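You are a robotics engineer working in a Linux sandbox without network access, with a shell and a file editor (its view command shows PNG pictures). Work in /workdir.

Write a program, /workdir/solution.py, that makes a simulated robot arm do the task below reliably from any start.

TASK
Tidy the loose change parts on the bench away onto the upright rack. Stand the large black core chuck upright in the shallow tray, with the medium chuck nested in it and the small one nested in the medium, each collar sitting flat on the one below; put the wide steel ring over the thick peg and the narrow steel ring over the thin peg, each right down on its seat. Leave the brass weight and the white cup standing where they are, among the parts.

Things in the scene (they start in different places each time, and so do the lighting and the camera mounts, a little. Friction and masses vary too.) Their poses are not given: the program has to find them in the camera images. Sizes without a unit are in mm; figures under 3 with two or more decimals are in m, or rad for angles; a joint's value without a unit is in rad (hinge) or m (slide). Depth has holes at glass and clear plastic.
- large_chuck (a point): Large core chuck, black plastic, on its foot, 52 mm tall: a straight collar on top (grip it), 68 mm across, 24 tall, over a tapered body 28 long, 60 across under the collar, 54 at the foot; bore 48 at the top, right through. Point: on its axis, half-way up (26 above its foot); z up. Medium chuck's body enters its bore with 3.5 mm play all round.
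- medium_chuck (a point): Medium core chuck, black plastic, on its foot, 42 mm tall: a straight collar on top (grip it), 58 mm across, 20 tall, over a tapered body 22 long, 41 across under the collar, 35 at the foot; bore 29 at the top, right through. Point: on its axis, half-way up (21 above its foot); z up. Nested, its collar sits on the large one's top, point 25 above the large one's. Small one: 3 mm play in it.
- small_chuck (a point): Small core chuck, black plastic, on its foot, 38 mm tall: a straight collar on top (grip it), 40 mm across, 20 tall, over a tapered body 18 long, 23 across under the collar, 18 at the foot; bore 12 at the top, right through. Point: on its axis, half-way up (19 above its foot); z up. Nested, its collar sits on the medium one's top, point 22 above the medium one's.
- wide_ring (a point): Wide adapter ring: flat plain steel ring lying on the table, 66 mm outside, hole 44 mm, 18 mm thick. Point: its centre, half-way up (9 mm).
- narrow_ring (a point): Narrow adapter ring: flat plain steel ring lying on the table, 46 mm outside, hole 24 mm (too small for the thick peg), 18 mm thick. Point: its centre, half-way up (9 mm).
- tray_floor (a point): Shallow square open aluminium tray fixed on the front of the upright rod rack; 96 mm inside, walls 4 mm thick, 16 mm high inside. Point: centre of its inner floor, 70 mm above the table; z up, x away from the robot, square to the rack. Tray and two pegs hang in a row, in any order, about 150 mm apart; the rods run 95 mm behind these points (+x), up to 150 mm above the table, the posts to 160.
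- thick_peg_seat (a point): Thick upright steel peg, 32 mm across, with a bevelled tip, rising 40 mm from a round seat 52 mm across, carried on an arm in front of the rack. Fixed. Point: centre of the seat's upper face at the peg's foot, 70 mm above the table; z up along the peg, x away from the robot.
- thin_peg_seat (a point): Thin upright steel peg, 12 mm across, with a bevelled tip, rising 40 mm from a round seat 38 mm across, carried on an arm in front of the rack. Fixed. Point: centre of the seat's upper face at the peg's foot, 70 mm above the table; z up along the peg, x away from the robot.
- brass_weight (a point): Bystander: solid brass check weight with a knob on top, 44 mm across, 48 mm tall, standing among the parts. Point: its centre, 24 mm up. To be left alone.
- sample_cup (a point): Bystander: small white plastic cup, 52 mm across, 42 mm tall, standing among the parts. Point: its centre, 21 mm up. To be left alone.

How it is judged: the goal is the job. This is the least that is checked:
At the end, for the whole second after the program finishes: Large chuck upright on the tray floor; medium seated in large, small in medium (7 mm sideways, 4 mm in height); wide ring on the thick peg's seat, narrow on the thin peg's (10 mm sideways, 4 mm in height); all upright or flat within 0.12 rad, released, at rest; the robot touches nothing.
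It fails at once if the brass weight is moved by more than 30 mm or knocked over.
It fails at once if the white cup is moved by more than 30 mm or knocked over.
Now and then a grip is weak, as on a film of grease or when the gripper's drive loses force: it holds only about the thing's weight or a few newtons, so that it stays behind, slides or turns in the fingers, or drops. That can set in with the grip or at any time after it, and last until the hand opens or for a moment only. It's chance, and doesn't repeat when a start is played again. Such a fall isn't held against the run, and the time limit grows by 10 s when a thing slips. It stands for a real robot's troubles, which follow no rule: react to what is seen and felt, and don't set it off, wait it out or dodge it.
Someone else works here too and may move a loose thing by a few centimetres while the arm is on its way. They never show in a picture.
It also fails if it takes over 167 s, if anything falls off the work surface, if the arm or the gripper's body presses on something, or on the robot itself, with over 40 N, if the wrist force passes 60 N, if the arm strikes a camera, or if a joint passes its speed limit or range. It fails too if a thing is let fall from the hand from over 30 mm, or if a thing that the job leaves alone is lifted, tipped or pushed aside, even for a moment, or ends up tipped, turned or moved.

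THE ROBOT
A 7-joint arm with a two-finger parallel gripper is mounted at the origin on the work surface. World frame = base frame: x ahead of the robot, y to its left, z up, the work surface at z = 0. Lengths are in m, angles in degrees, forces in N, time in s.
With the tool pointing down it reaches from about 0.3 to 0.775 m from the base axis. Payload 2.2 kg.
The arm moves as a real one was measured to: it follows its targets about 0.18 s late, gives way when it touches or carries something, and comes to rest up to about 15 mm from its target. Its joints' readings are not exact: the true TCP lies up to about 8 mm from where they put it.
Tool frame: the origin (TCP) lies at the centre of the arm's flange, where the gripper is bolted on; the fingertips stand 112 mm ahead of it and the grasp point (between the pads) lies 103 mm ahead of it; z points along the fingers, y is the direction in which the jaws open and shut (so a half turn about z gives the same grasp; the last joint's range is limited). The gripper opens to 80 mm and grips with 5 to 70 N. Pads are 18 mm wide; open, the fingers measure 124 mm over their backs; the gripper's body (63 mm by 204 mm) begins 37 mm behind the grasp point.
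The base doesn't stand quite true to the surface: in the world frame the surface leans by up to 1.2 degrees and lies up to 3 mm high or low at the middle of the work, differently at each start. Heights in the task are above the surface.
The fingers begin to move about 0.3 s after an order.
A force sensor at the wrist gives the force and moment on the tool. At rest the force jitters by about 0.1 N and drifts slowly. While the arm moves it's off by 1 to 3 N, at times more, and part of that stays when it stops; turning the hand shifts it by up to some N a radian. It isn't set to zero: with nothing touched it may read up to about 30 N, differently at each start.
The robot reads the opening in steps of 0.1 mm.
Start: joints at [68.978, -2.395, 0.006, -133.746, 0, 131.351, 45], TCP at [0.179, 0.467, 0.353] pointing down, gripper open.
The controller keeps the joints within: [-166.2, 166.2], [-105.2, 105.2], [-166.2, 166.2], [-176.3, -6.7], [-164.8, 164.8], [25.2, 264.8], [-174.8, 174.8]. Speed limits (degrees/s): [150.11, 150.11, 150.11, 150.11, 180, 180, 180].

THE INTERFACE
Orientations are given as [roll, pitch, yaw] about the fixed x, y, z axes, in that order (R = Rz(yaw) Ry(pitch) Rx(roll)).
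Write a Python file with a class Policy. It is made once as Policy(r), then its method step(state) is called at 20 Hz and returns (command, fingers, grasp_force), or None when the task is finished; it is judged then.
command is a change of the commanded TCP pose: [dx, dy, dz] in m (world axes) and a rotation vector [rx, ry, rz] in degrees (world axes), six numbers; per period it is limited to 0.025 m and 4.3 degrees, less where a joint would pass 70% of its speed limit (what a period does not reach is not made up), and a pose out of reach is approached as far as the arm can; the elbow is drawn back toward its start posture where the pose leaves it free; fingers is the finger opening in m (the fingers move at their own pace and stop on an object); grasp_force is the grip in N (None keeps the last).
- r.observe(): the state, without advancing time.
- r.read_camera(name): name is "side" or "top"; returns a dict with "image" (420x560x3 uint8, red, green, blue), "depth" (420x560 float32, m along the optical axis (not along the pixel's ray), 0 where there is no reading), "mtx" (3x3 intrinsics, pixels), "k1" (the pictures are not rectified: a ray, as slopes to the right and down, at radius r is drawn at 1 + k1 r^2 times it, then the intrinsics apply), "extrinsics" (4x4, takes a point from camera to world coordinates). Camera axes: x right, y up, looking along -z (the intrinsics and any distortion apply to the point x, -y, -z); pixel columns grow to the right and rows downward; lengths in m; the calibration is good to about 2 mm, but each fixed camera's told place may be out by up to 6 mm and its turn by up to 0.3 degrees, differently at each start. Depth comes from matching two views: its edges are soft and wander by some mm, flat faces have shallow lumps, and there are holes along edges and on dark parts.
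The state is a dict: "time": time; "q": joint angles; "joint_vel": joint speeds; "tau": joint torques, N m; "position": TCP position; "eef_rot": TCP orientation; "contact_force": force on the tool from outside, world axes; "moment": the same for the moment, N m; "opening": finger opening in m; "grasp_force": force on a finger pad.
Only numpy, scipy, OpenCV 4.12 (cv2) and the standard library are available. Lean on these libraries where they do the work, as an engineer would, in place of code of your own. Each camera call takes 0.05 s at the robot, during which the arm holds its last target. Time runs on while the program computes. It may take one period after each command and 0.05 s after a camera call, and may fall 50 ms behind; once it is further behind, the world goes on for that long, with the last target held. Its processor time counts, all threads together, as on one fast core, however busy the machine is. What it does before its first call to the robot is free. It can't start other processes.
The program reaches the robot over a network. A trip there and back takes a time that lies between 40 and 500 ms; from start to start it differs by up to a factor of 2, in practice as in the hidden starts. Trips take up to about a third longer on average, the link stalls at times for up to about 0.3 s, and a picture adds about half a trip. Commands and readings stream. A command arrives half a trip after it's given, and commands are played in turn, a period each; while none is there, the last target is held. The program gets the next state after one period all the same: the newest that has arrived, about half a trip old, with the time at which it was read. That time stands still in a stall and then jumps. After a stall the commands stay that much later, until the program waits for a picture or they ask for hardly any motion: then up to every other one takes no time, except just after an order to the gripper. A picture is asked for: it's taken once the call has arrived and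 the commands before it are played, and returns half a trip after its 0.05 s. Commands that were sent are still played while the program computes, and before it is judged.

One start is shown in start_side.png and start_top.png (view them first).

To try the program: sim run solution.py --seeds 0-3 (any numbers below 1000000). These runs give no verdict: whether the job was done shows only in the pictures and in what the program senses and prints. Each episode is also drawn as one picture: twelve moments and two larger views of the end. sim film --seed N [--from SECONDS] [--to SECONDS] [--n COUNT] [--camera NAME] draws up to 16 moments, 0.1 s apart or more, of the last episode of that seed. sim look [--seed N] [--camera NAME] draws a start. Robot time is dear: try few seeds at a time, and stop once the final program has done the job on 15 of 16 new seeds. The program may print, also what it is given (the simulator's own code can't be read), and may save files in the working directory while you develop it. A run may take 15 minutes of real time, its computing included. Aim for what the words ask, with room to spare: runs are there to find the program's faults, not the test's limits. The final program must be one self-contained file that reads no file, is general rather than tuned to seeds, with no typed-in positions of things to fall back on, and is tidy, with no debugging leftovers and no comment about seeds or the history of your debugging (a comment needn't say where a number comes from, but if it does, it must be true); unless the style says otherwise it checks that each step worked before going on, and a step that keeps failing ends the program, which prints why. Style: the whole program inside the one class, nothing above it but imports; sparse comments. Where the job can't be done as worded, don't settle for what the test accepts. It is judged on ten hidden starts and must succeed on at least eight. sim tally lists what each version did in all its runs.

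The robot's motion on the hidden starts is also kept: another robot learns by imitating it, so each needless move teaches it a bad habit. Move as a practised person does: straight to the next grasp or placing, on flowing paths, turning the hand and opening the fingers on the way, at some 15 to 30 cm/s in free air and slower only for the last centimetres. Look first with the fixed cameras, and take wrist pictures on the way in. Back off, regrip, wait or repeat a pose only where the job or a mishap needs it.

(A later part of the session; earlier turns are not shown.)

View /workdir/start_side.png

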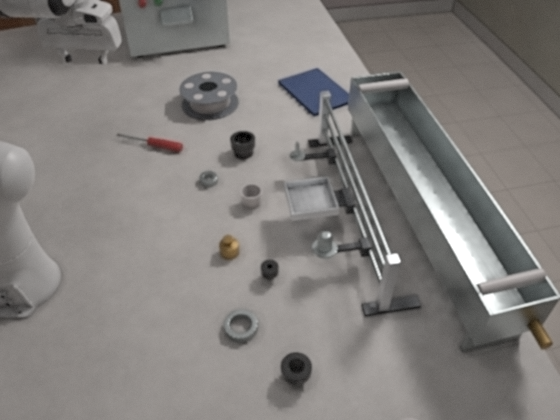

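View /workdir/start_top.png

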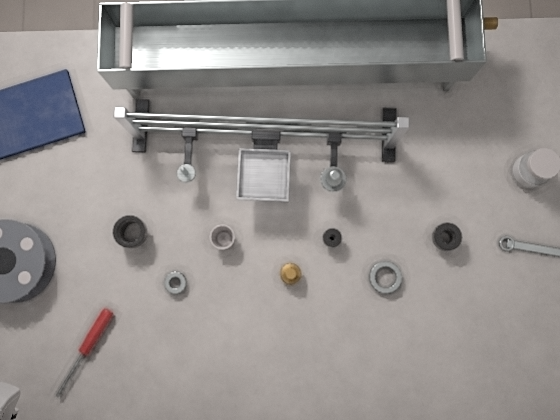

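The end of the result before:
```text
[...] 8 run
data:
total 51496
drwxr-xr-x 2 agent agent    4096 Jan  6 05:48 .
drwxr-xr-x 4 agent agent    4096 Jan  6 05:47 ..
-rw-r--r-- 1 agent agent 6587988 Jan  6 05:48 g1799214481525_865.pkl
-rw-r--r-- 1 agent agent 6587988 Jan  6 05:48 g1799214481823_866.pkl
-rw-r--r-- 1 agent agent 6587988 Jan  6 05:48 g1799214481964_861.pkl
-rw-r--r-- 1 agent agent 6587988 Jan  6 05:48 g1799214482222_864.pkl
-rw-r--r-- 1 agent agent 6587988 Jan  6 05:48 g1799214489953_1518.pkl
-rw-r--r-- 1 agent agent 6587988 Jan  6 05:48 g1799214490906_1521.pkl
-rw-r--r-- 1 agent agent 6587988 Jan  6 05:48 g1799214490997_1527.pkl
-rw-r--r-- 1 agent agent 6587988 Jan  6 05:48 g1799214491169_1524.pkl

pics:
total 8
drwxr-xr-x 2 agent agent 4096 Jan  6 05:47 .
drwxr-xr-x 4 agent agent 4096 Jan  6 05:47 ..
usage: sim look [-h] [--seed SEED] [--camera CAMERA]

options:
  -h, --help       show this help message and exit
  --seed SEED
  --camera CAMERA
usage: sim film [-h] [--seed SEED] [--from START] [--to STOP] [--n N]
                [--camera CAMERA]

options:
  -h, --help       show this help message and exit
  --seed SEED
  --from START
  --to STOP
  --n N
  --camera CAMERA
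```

```bash
cd /workdir; cat > v.py <<'E'
import pickle,glob,numpy as np,cv2
fs=sorted(glob.glob('data/g*.pkl'))
D=[pickle.load(open(f,'rb')) for f in fs]
for n in('top','side'):
    ims=[d[n+'0']['image'][...,::-1] for d in D]
    cv2.imwrite(n+'_all.png',np.vstack([np.hstack(ims[i:i+3]) for i in(0,3)]+[np.hstack(ims[6:8]+[ims[0]*0])]))
def cloud(c):
    v,u=np.mgrid[:420,:560]
    p=cv2.undistortPoints(np.stack([u,v],-1).reshape(-1,1,2).astype(np.float64),c['mtx'],np.array([c['k1'],0,0,0])).reshape(420,560,2)
    d=c['depth'];P=np.stack([p[...,0]*d,-p[...,1]*d,-d],-1)
    return P@c['extrinsics'][:3,:3].T+c['extrinsics'][:3,3]
if __name__=='__main__':
  for n in('top','side'):
    c=D[0][n+'0'];P=cloud(c)
    h=cv2.applyColorMap(np.clip((P[...,2]+.015)/.15*255,0,255).astype(np.uint8),cv2.COLORMAP_TURBO);h[c['depth']==0]=0
    im=c['image'][...,::-1]
    sl=np.s_[80:330,70:500] if n=='top' else np.s_[100:400,130:430]
    o=[cv2.resize(x[sl],None,fx=3,fy=3,interpolation=cv2.INTER_NEAREST) for x in(im,h)]
    cv2.imwrite(n+'_h.png',np.vstack(o) if n=='top' else np.hstack(o))
    a,b=D[0][n+'0'],D[0][n+'1'];m=(a['depth']>0)&(b['depth']>0)
    print(np.std((a['depth']-b['depth'])[m]),np.median(abs(a['depth']-b['depth'])[m]),np.std(a['image'].astype(float)-b['image']))
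E
python3 v.py
```

View /workdir/top_all.png

View /workdir/top_h.png

View /workdir/side_h.png

View /workdir/side_all.png

```text
0.0047846776 0.0026727319 1.8579715163436805
0.007213209 0.0031147897 1.9741764702656284
```

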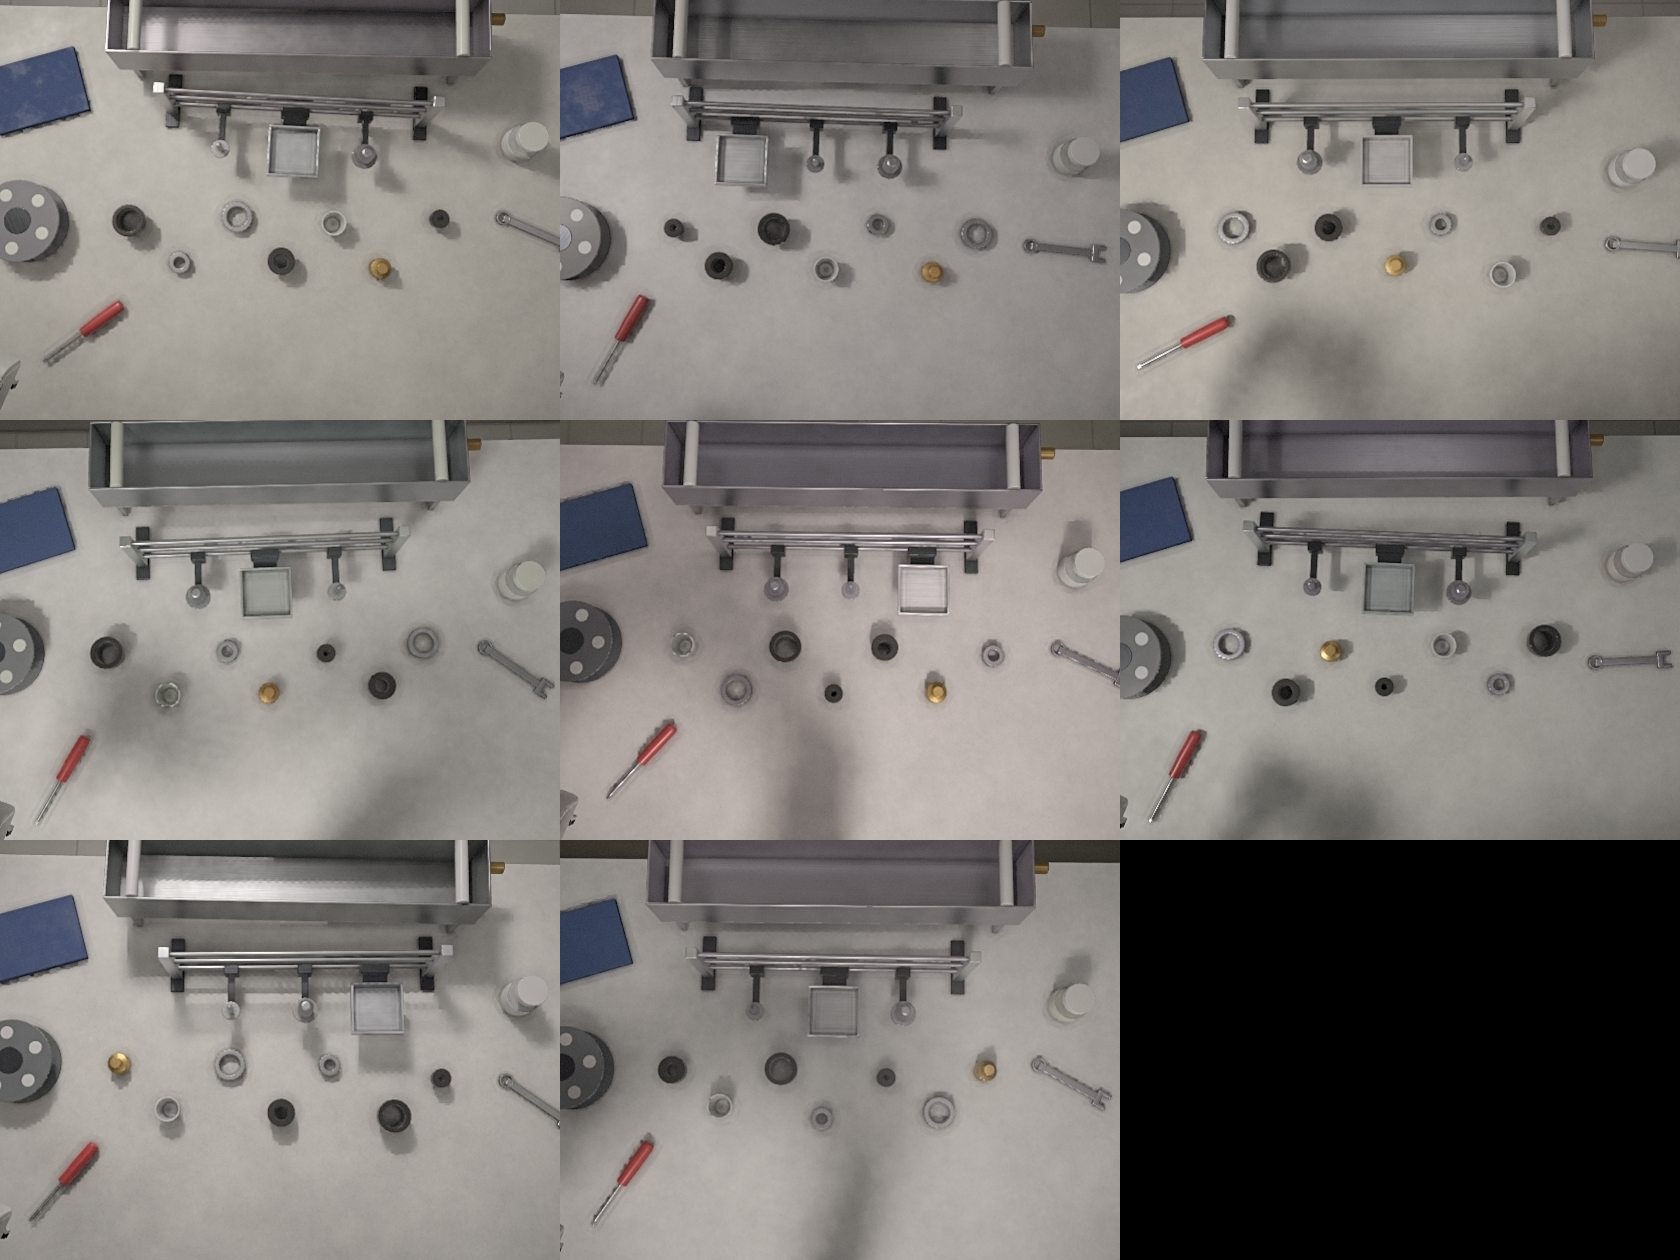

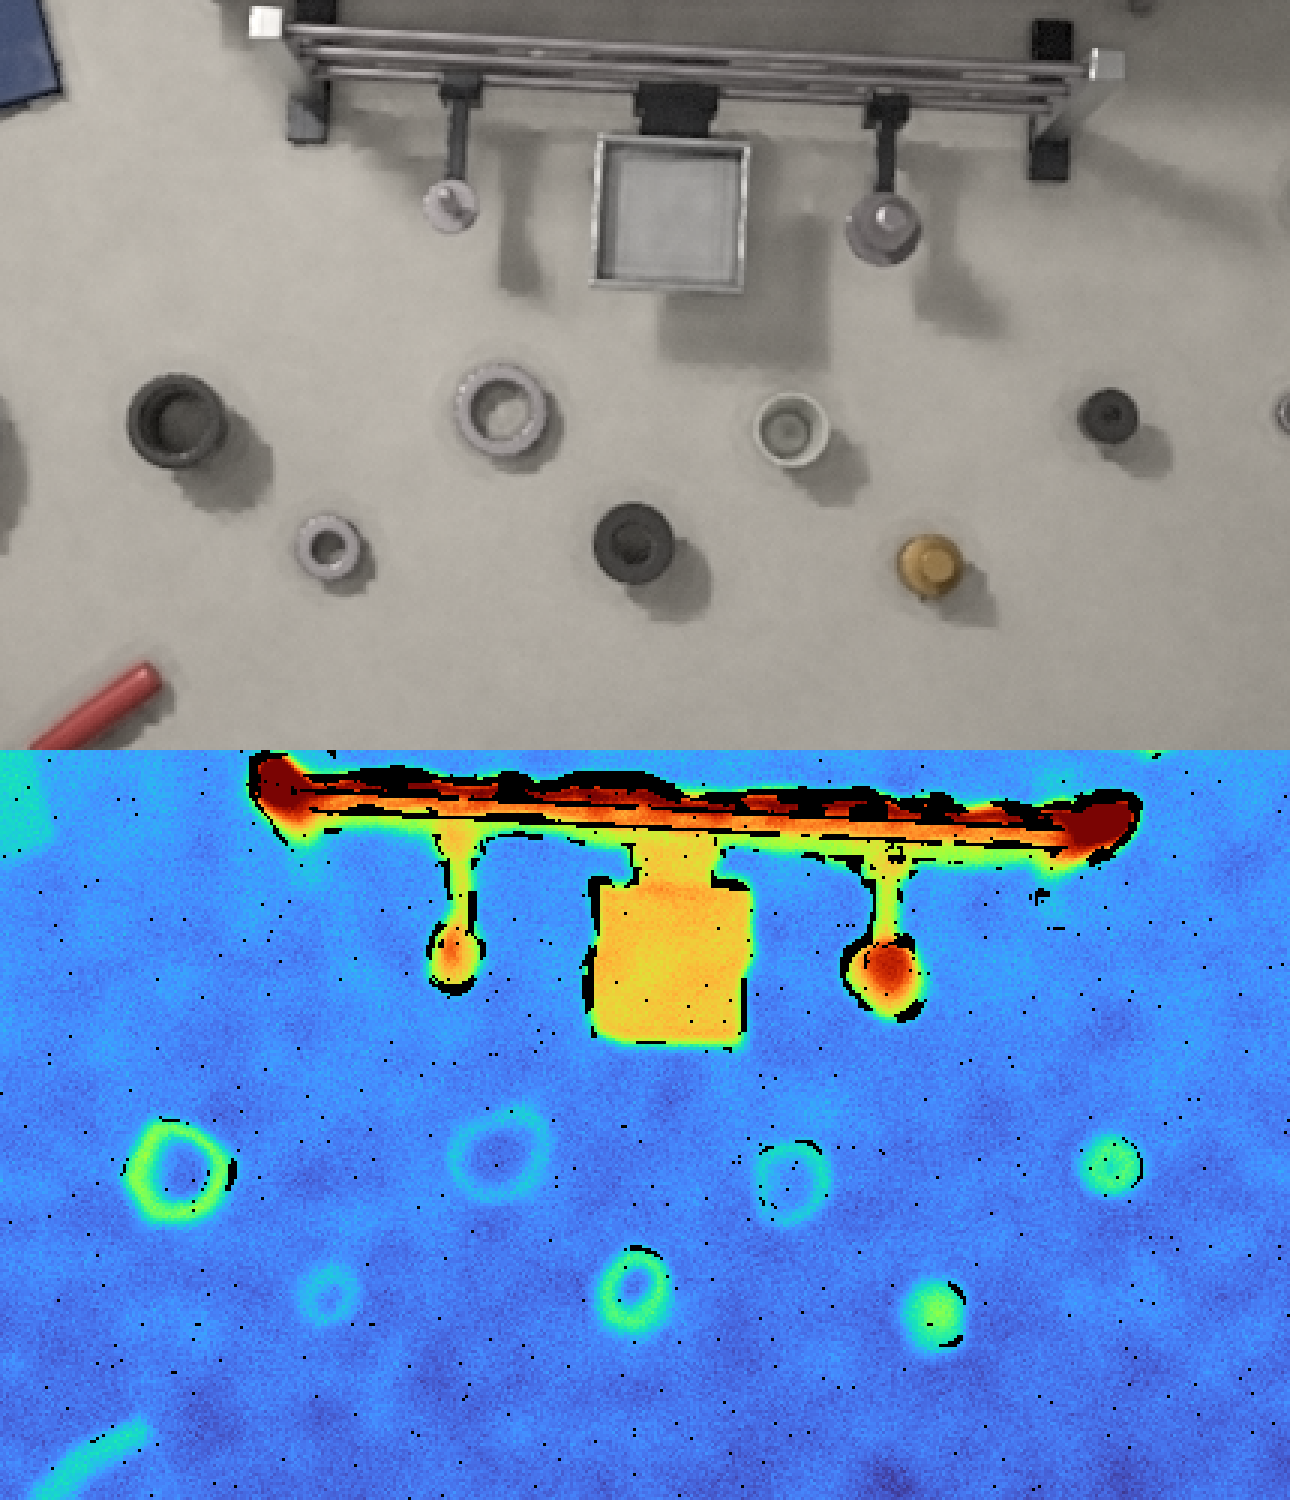

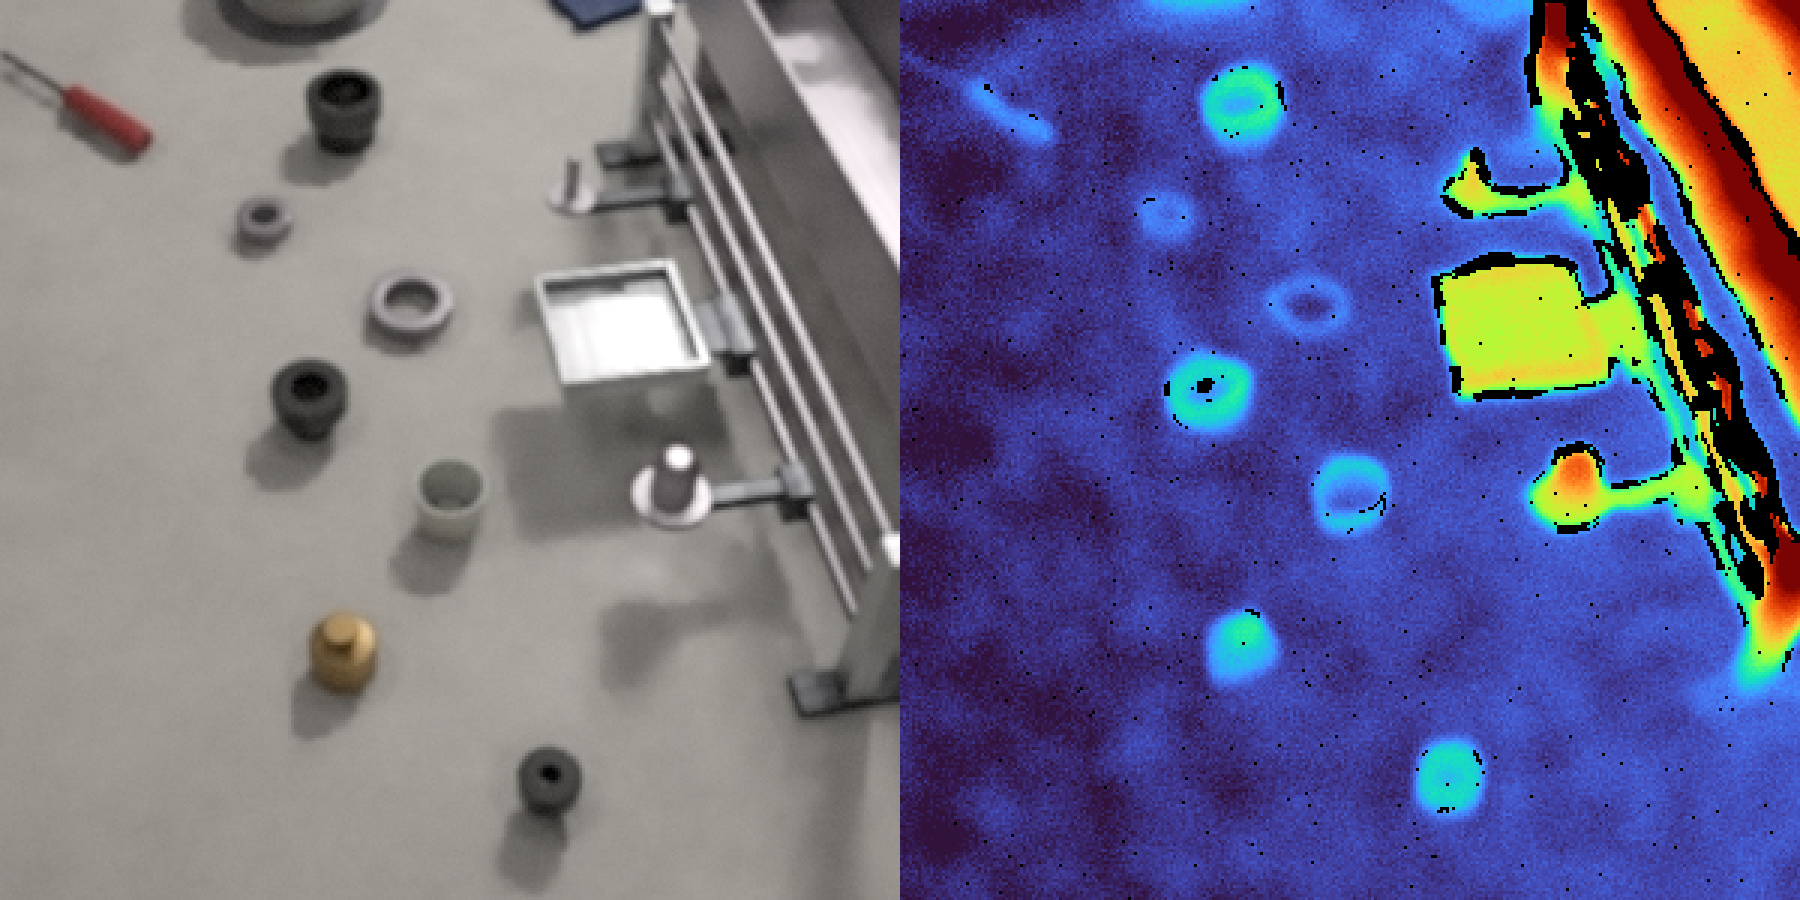

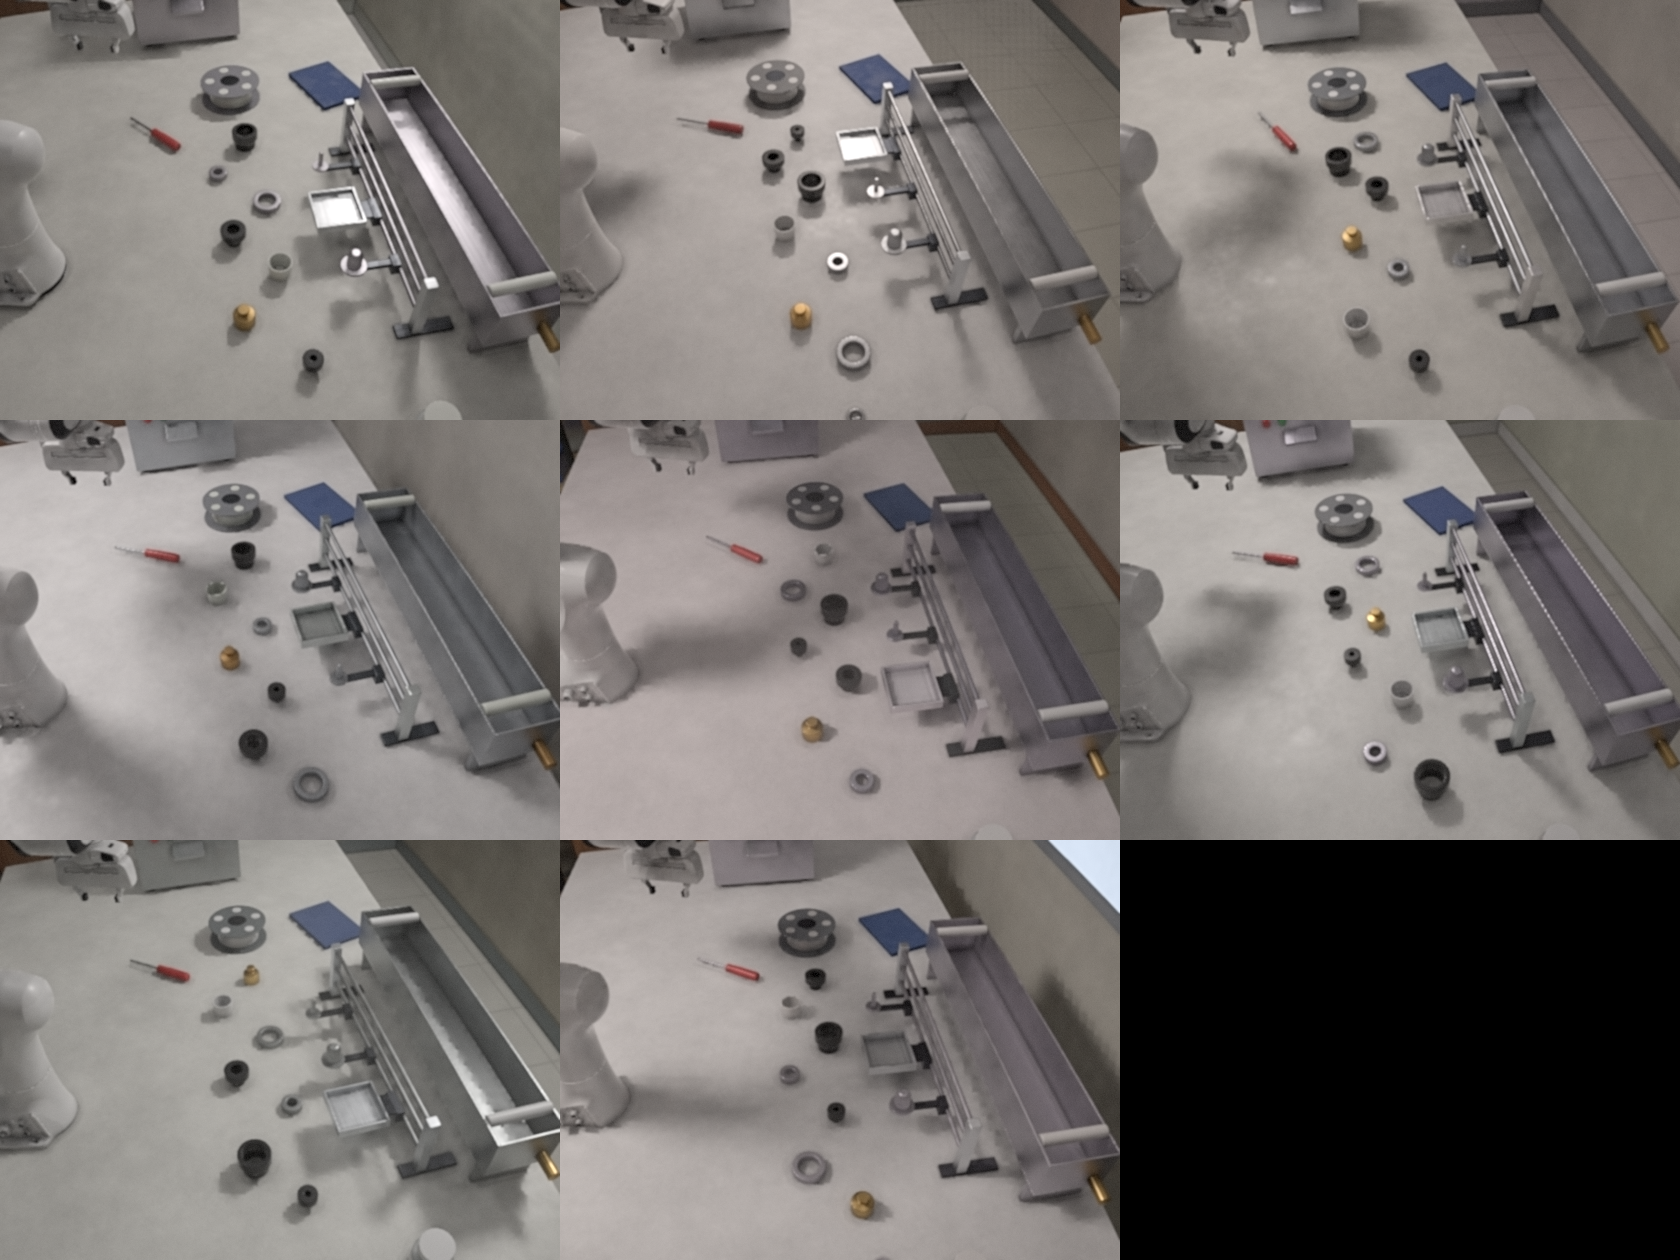

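```bash
cd /workdir; cat > exp1.py <<'E'
import numpy as np, pickle, time, os
from scipy.spatial.transform import Rotation as R
class Policy:
    def __init__(s,r):
        s.r=r; s.st=r.observe(); s.c=s.st['position'].copy(); s.yaw=s.st['eef_rot'][2]; s.log=[]; s.pics=[]; s.f=.08; s.g=s.run()
    def go(s,p,yaw,v=.25):
        a=s.c.copy();y0=s.yaw;p=np.array(p);n=int(max(np.linalg.norm(p-a)/v*1.5,abs(yaw-y0)/50*1.5,.4)*20)
        for i in range(1,n+1):
            t=i/n;t=t*t*(3-2*t);yield a+(p-a)*t,y0+(yaw-y0)*t
    def wait(s,n):
        for i in range(n): yield s.c.copy(),s.yaw
    def pic(s,n=1):
        for i in range(n):
            s.pics.append(dict(top=s.r.read_camera('top'),side=s.r.read_camera('side'),st=s.r.observe()))
    def run(s):
        s.pic(6)
        for p,y in[((.42,.3,.27),30),((.5,.3,.25),0),((.42,.1,.25),0),((.62,.15,.28),0),((.62,-.15,.28),0),((.5,-.3,.25),0),((.42,-.1,.25),-45),((.33,0,.2),0)]:
            yield from s.go(p,y); yield from s.wait(24); s.pic(2)
        for i in range(8):
            yield from s.go(s.c+[.001,.001,0],0); 
        for i in range(8):
            yield from s.go(s.c-[.001,.001,0],0); 
        s.f=0; yield from s.wait(30); s.pic()
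        yield from s.go((.33,0,.135),0); yield from s.wait(10)
        f0=s.st['contact_force'][2]
        while s.st['contact_force'][2]-f0<15 and s.c[2]>.08: yield s.c-[0,0,.0005],0
        yield from s.wait(10); s.pic()
        yield from s.go((.33,0,.2),0); s.f=.08; yield from s.wait(30)
        pickle.dump((s.log,s.pics),open('data/e%d.pkl'%(time.time()*1000),'wb'))
    def step(s,st):
        s.st=st
        try:p,y=next(s.g)
        except StopIteration:return None
        d=np.r_[p-s.c,0,0,y-s.yaw];s.c=p;s.yaw=y;s.log.append((st,p.copy(),y,s.f))
        return d,s.f,30
E
sim run exp1.py --seeds 0-1; cat > v2.py <<'E'
import pickle,glob,numpy as np,cv2
np.set_printoptions(precision=2,suppress=True,linewidth=200)
log,pics=pickle.load(open(sorted(glob.glob('data/e*.pkl'))[0],'rb'))
for i,(st,p,y,f) in enumerate(log):
    if i<130 or i%4==0: print(i,'%.2f'%st['time'],p*1000,(st['position']-p)*1000,(st['eef_rot']-[180,0,y]+180)%360-180,st['contact_force']-log[0][0]['contact_force'],st['moment']-log[0][0]['moment'],f,'%.1f'%(st['opening']*1e3))
for n in('top','side'):
    ims=[p[n]['image'][...,::-1] for p in pics[6:22:2]+[pics[-1]]]
    cv2.imwrite(n+'_all.png',np.vstack([np.hstack(ims[i:i+3]) for i in(0,3,6)]))
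E
python3 v2.py | cut -c1-170 > o.txt; head -130 o.txt | awk 'NR%2==0'; tail -n +131 o.txt | tail -n 170
```

View /workdir/top_all.png

View /workdir/side_all.png

```text
seed 0: stopped at 43.03 s: the program stopped with an error, or used up its computing time (43.03 s)
  peaks (forces smoothed over 0.04 s; joint_speed as a share of its limit): {'wrist_N': 19.07, 'joint_speed': 0.38}
  printed:
    Traceback (most recent call last):
      File "/workdir/exp1.py", line 32, in step
        try:p,y=next(s.g)
                ~~~~^^^^^
      File "/workdir/exp1.py", line 29, in run
        pickle.dump((s.log,s.pics),open('data/e%d.pkl'%(time.time()*1000),'wb'))
        ~~~~~~~~~~~^^^^^^^^^^^^^^^^^^^^^^^^^^^^^^^^^^^^^^^^^^^^^^^^^^^^^^^^^^^^^
    OSError: [Errno 27] File too large
seed 1: stopped at 43.33 s: the program stopped with an error, or used up its computing time (43.33 s)
  peaks (forces smoothed over 0.04 s; joint_speed as a share of its limit): {'wrist_N': 20.77, 'joint_speed': 0.38}
  printed:
    Traceback (most recent call last):
      File "/workdir/exp1.py", line 32, in step
        try:p,y=next(s.g)
                ~~~~^^^^^
      File "/workdir/exp1.py", line 29, in run
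        pickle.dump((s.log,s.pics),open('data/e%d.pkl'%(time.time()*1000),'wb'))
        ~~~~~~~~~~~^^^^^^^^^^^^^^^^^^^^^^^^^^^^^^^^^^^^^^^^^^^^^^^^^^^^^^^^^^^^^
    OSError: [Errno 27] File too large
seed 0 drawn, picture: /workdir/pics/film_10_0.png
seed 1 drawn, picture: /workdir/pics/film_10_1.png
2 run
Traceback (most recent call last):
  File "/workdir/v2.py", line 3, in <module>
    log,pics=pickle.load(open(sorted(glob.glob('data/e*.pkl'))[0],'rb'))
             ~~~~~~~~~~~^^^^^^^^^^^^^^^^^^^^^^^^^^^^^^^^^^^^^^^^^^^^^^^^
_pickle.UnpicklingError: pickle data was truncated
```

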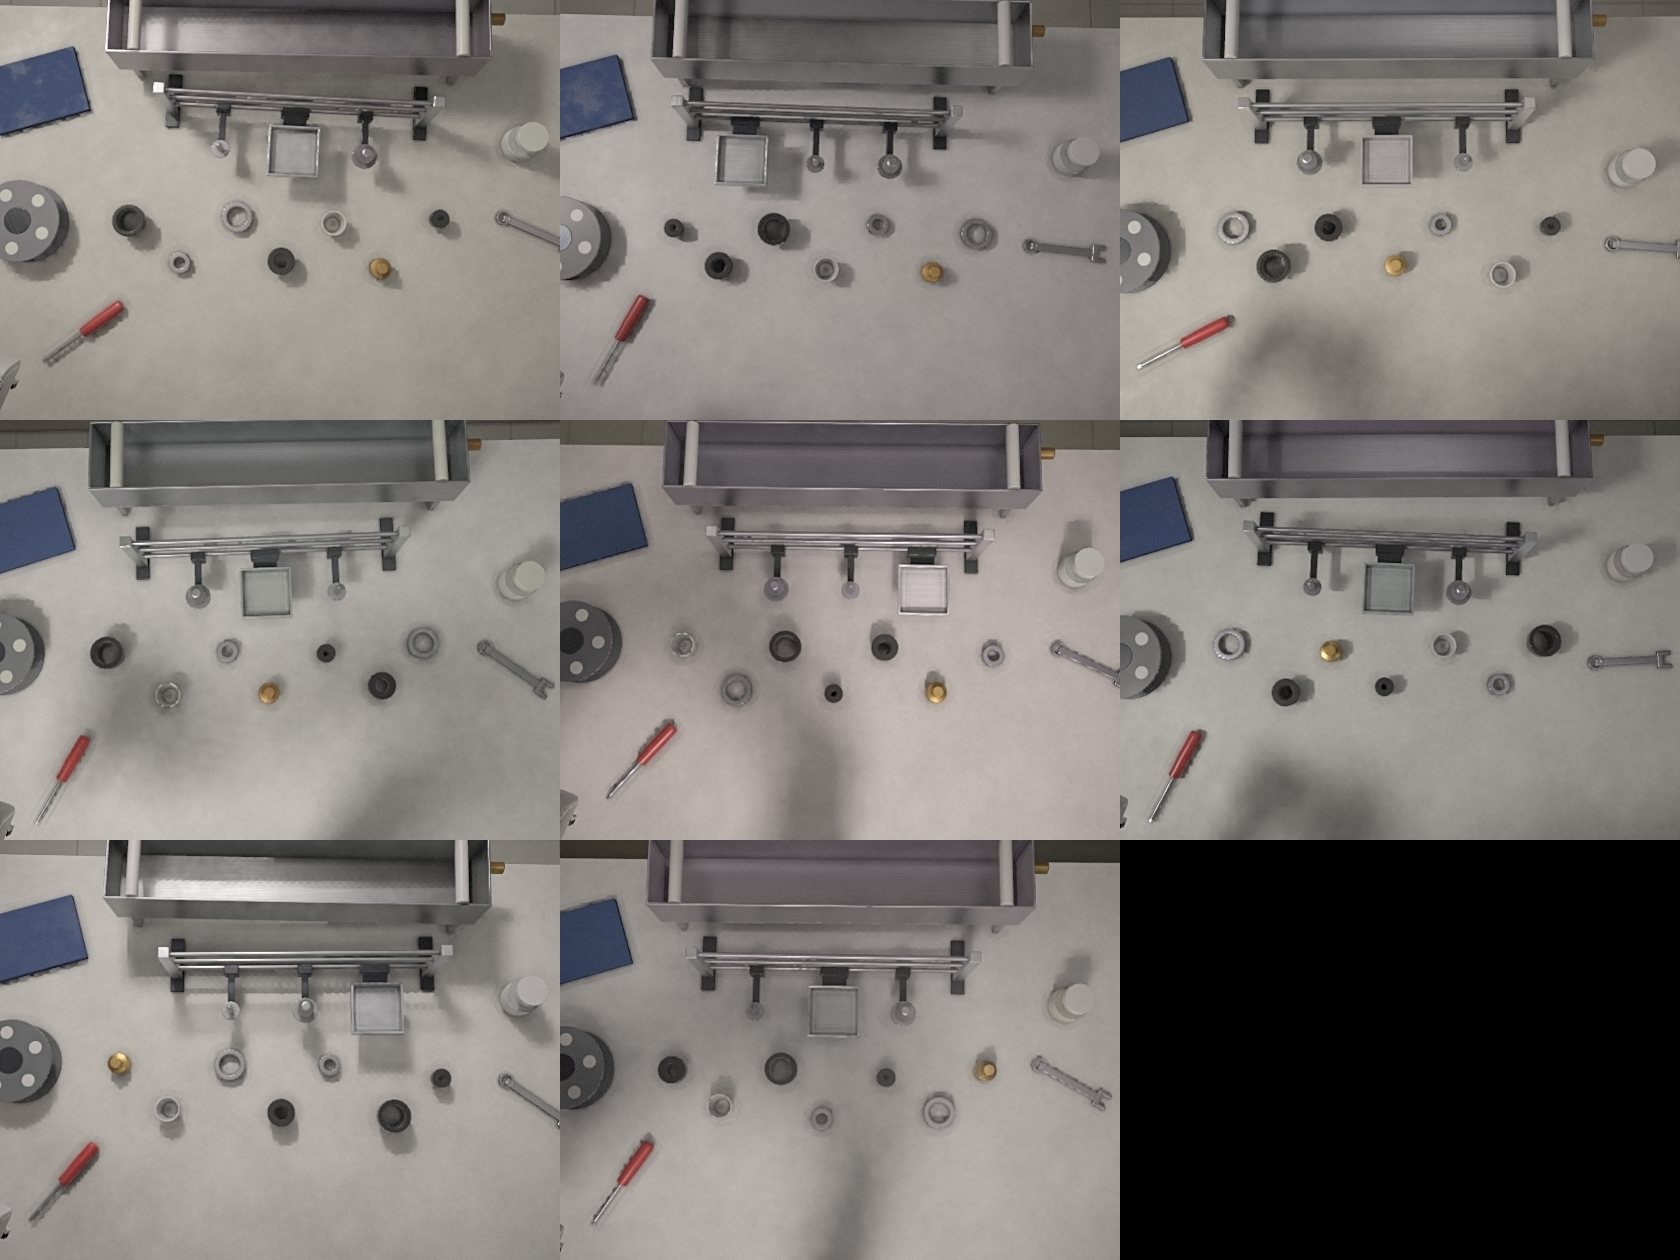

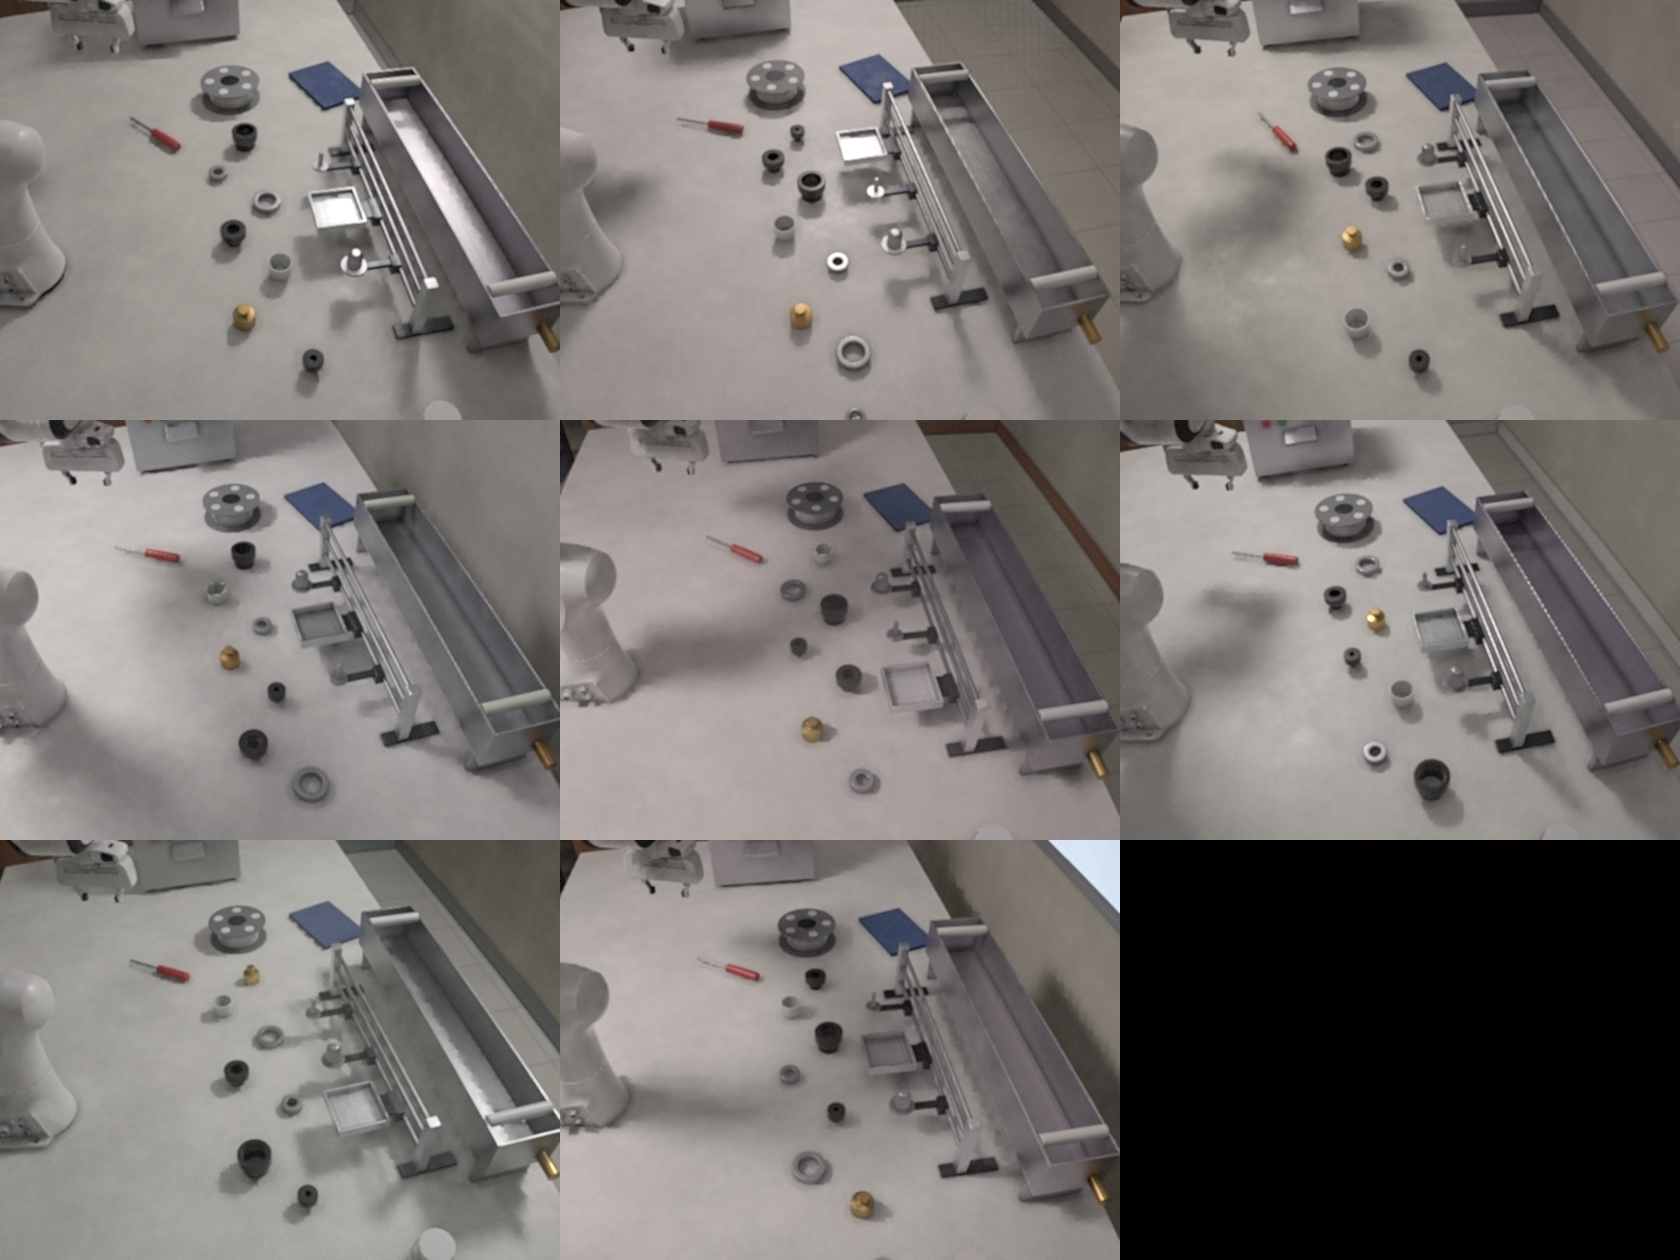

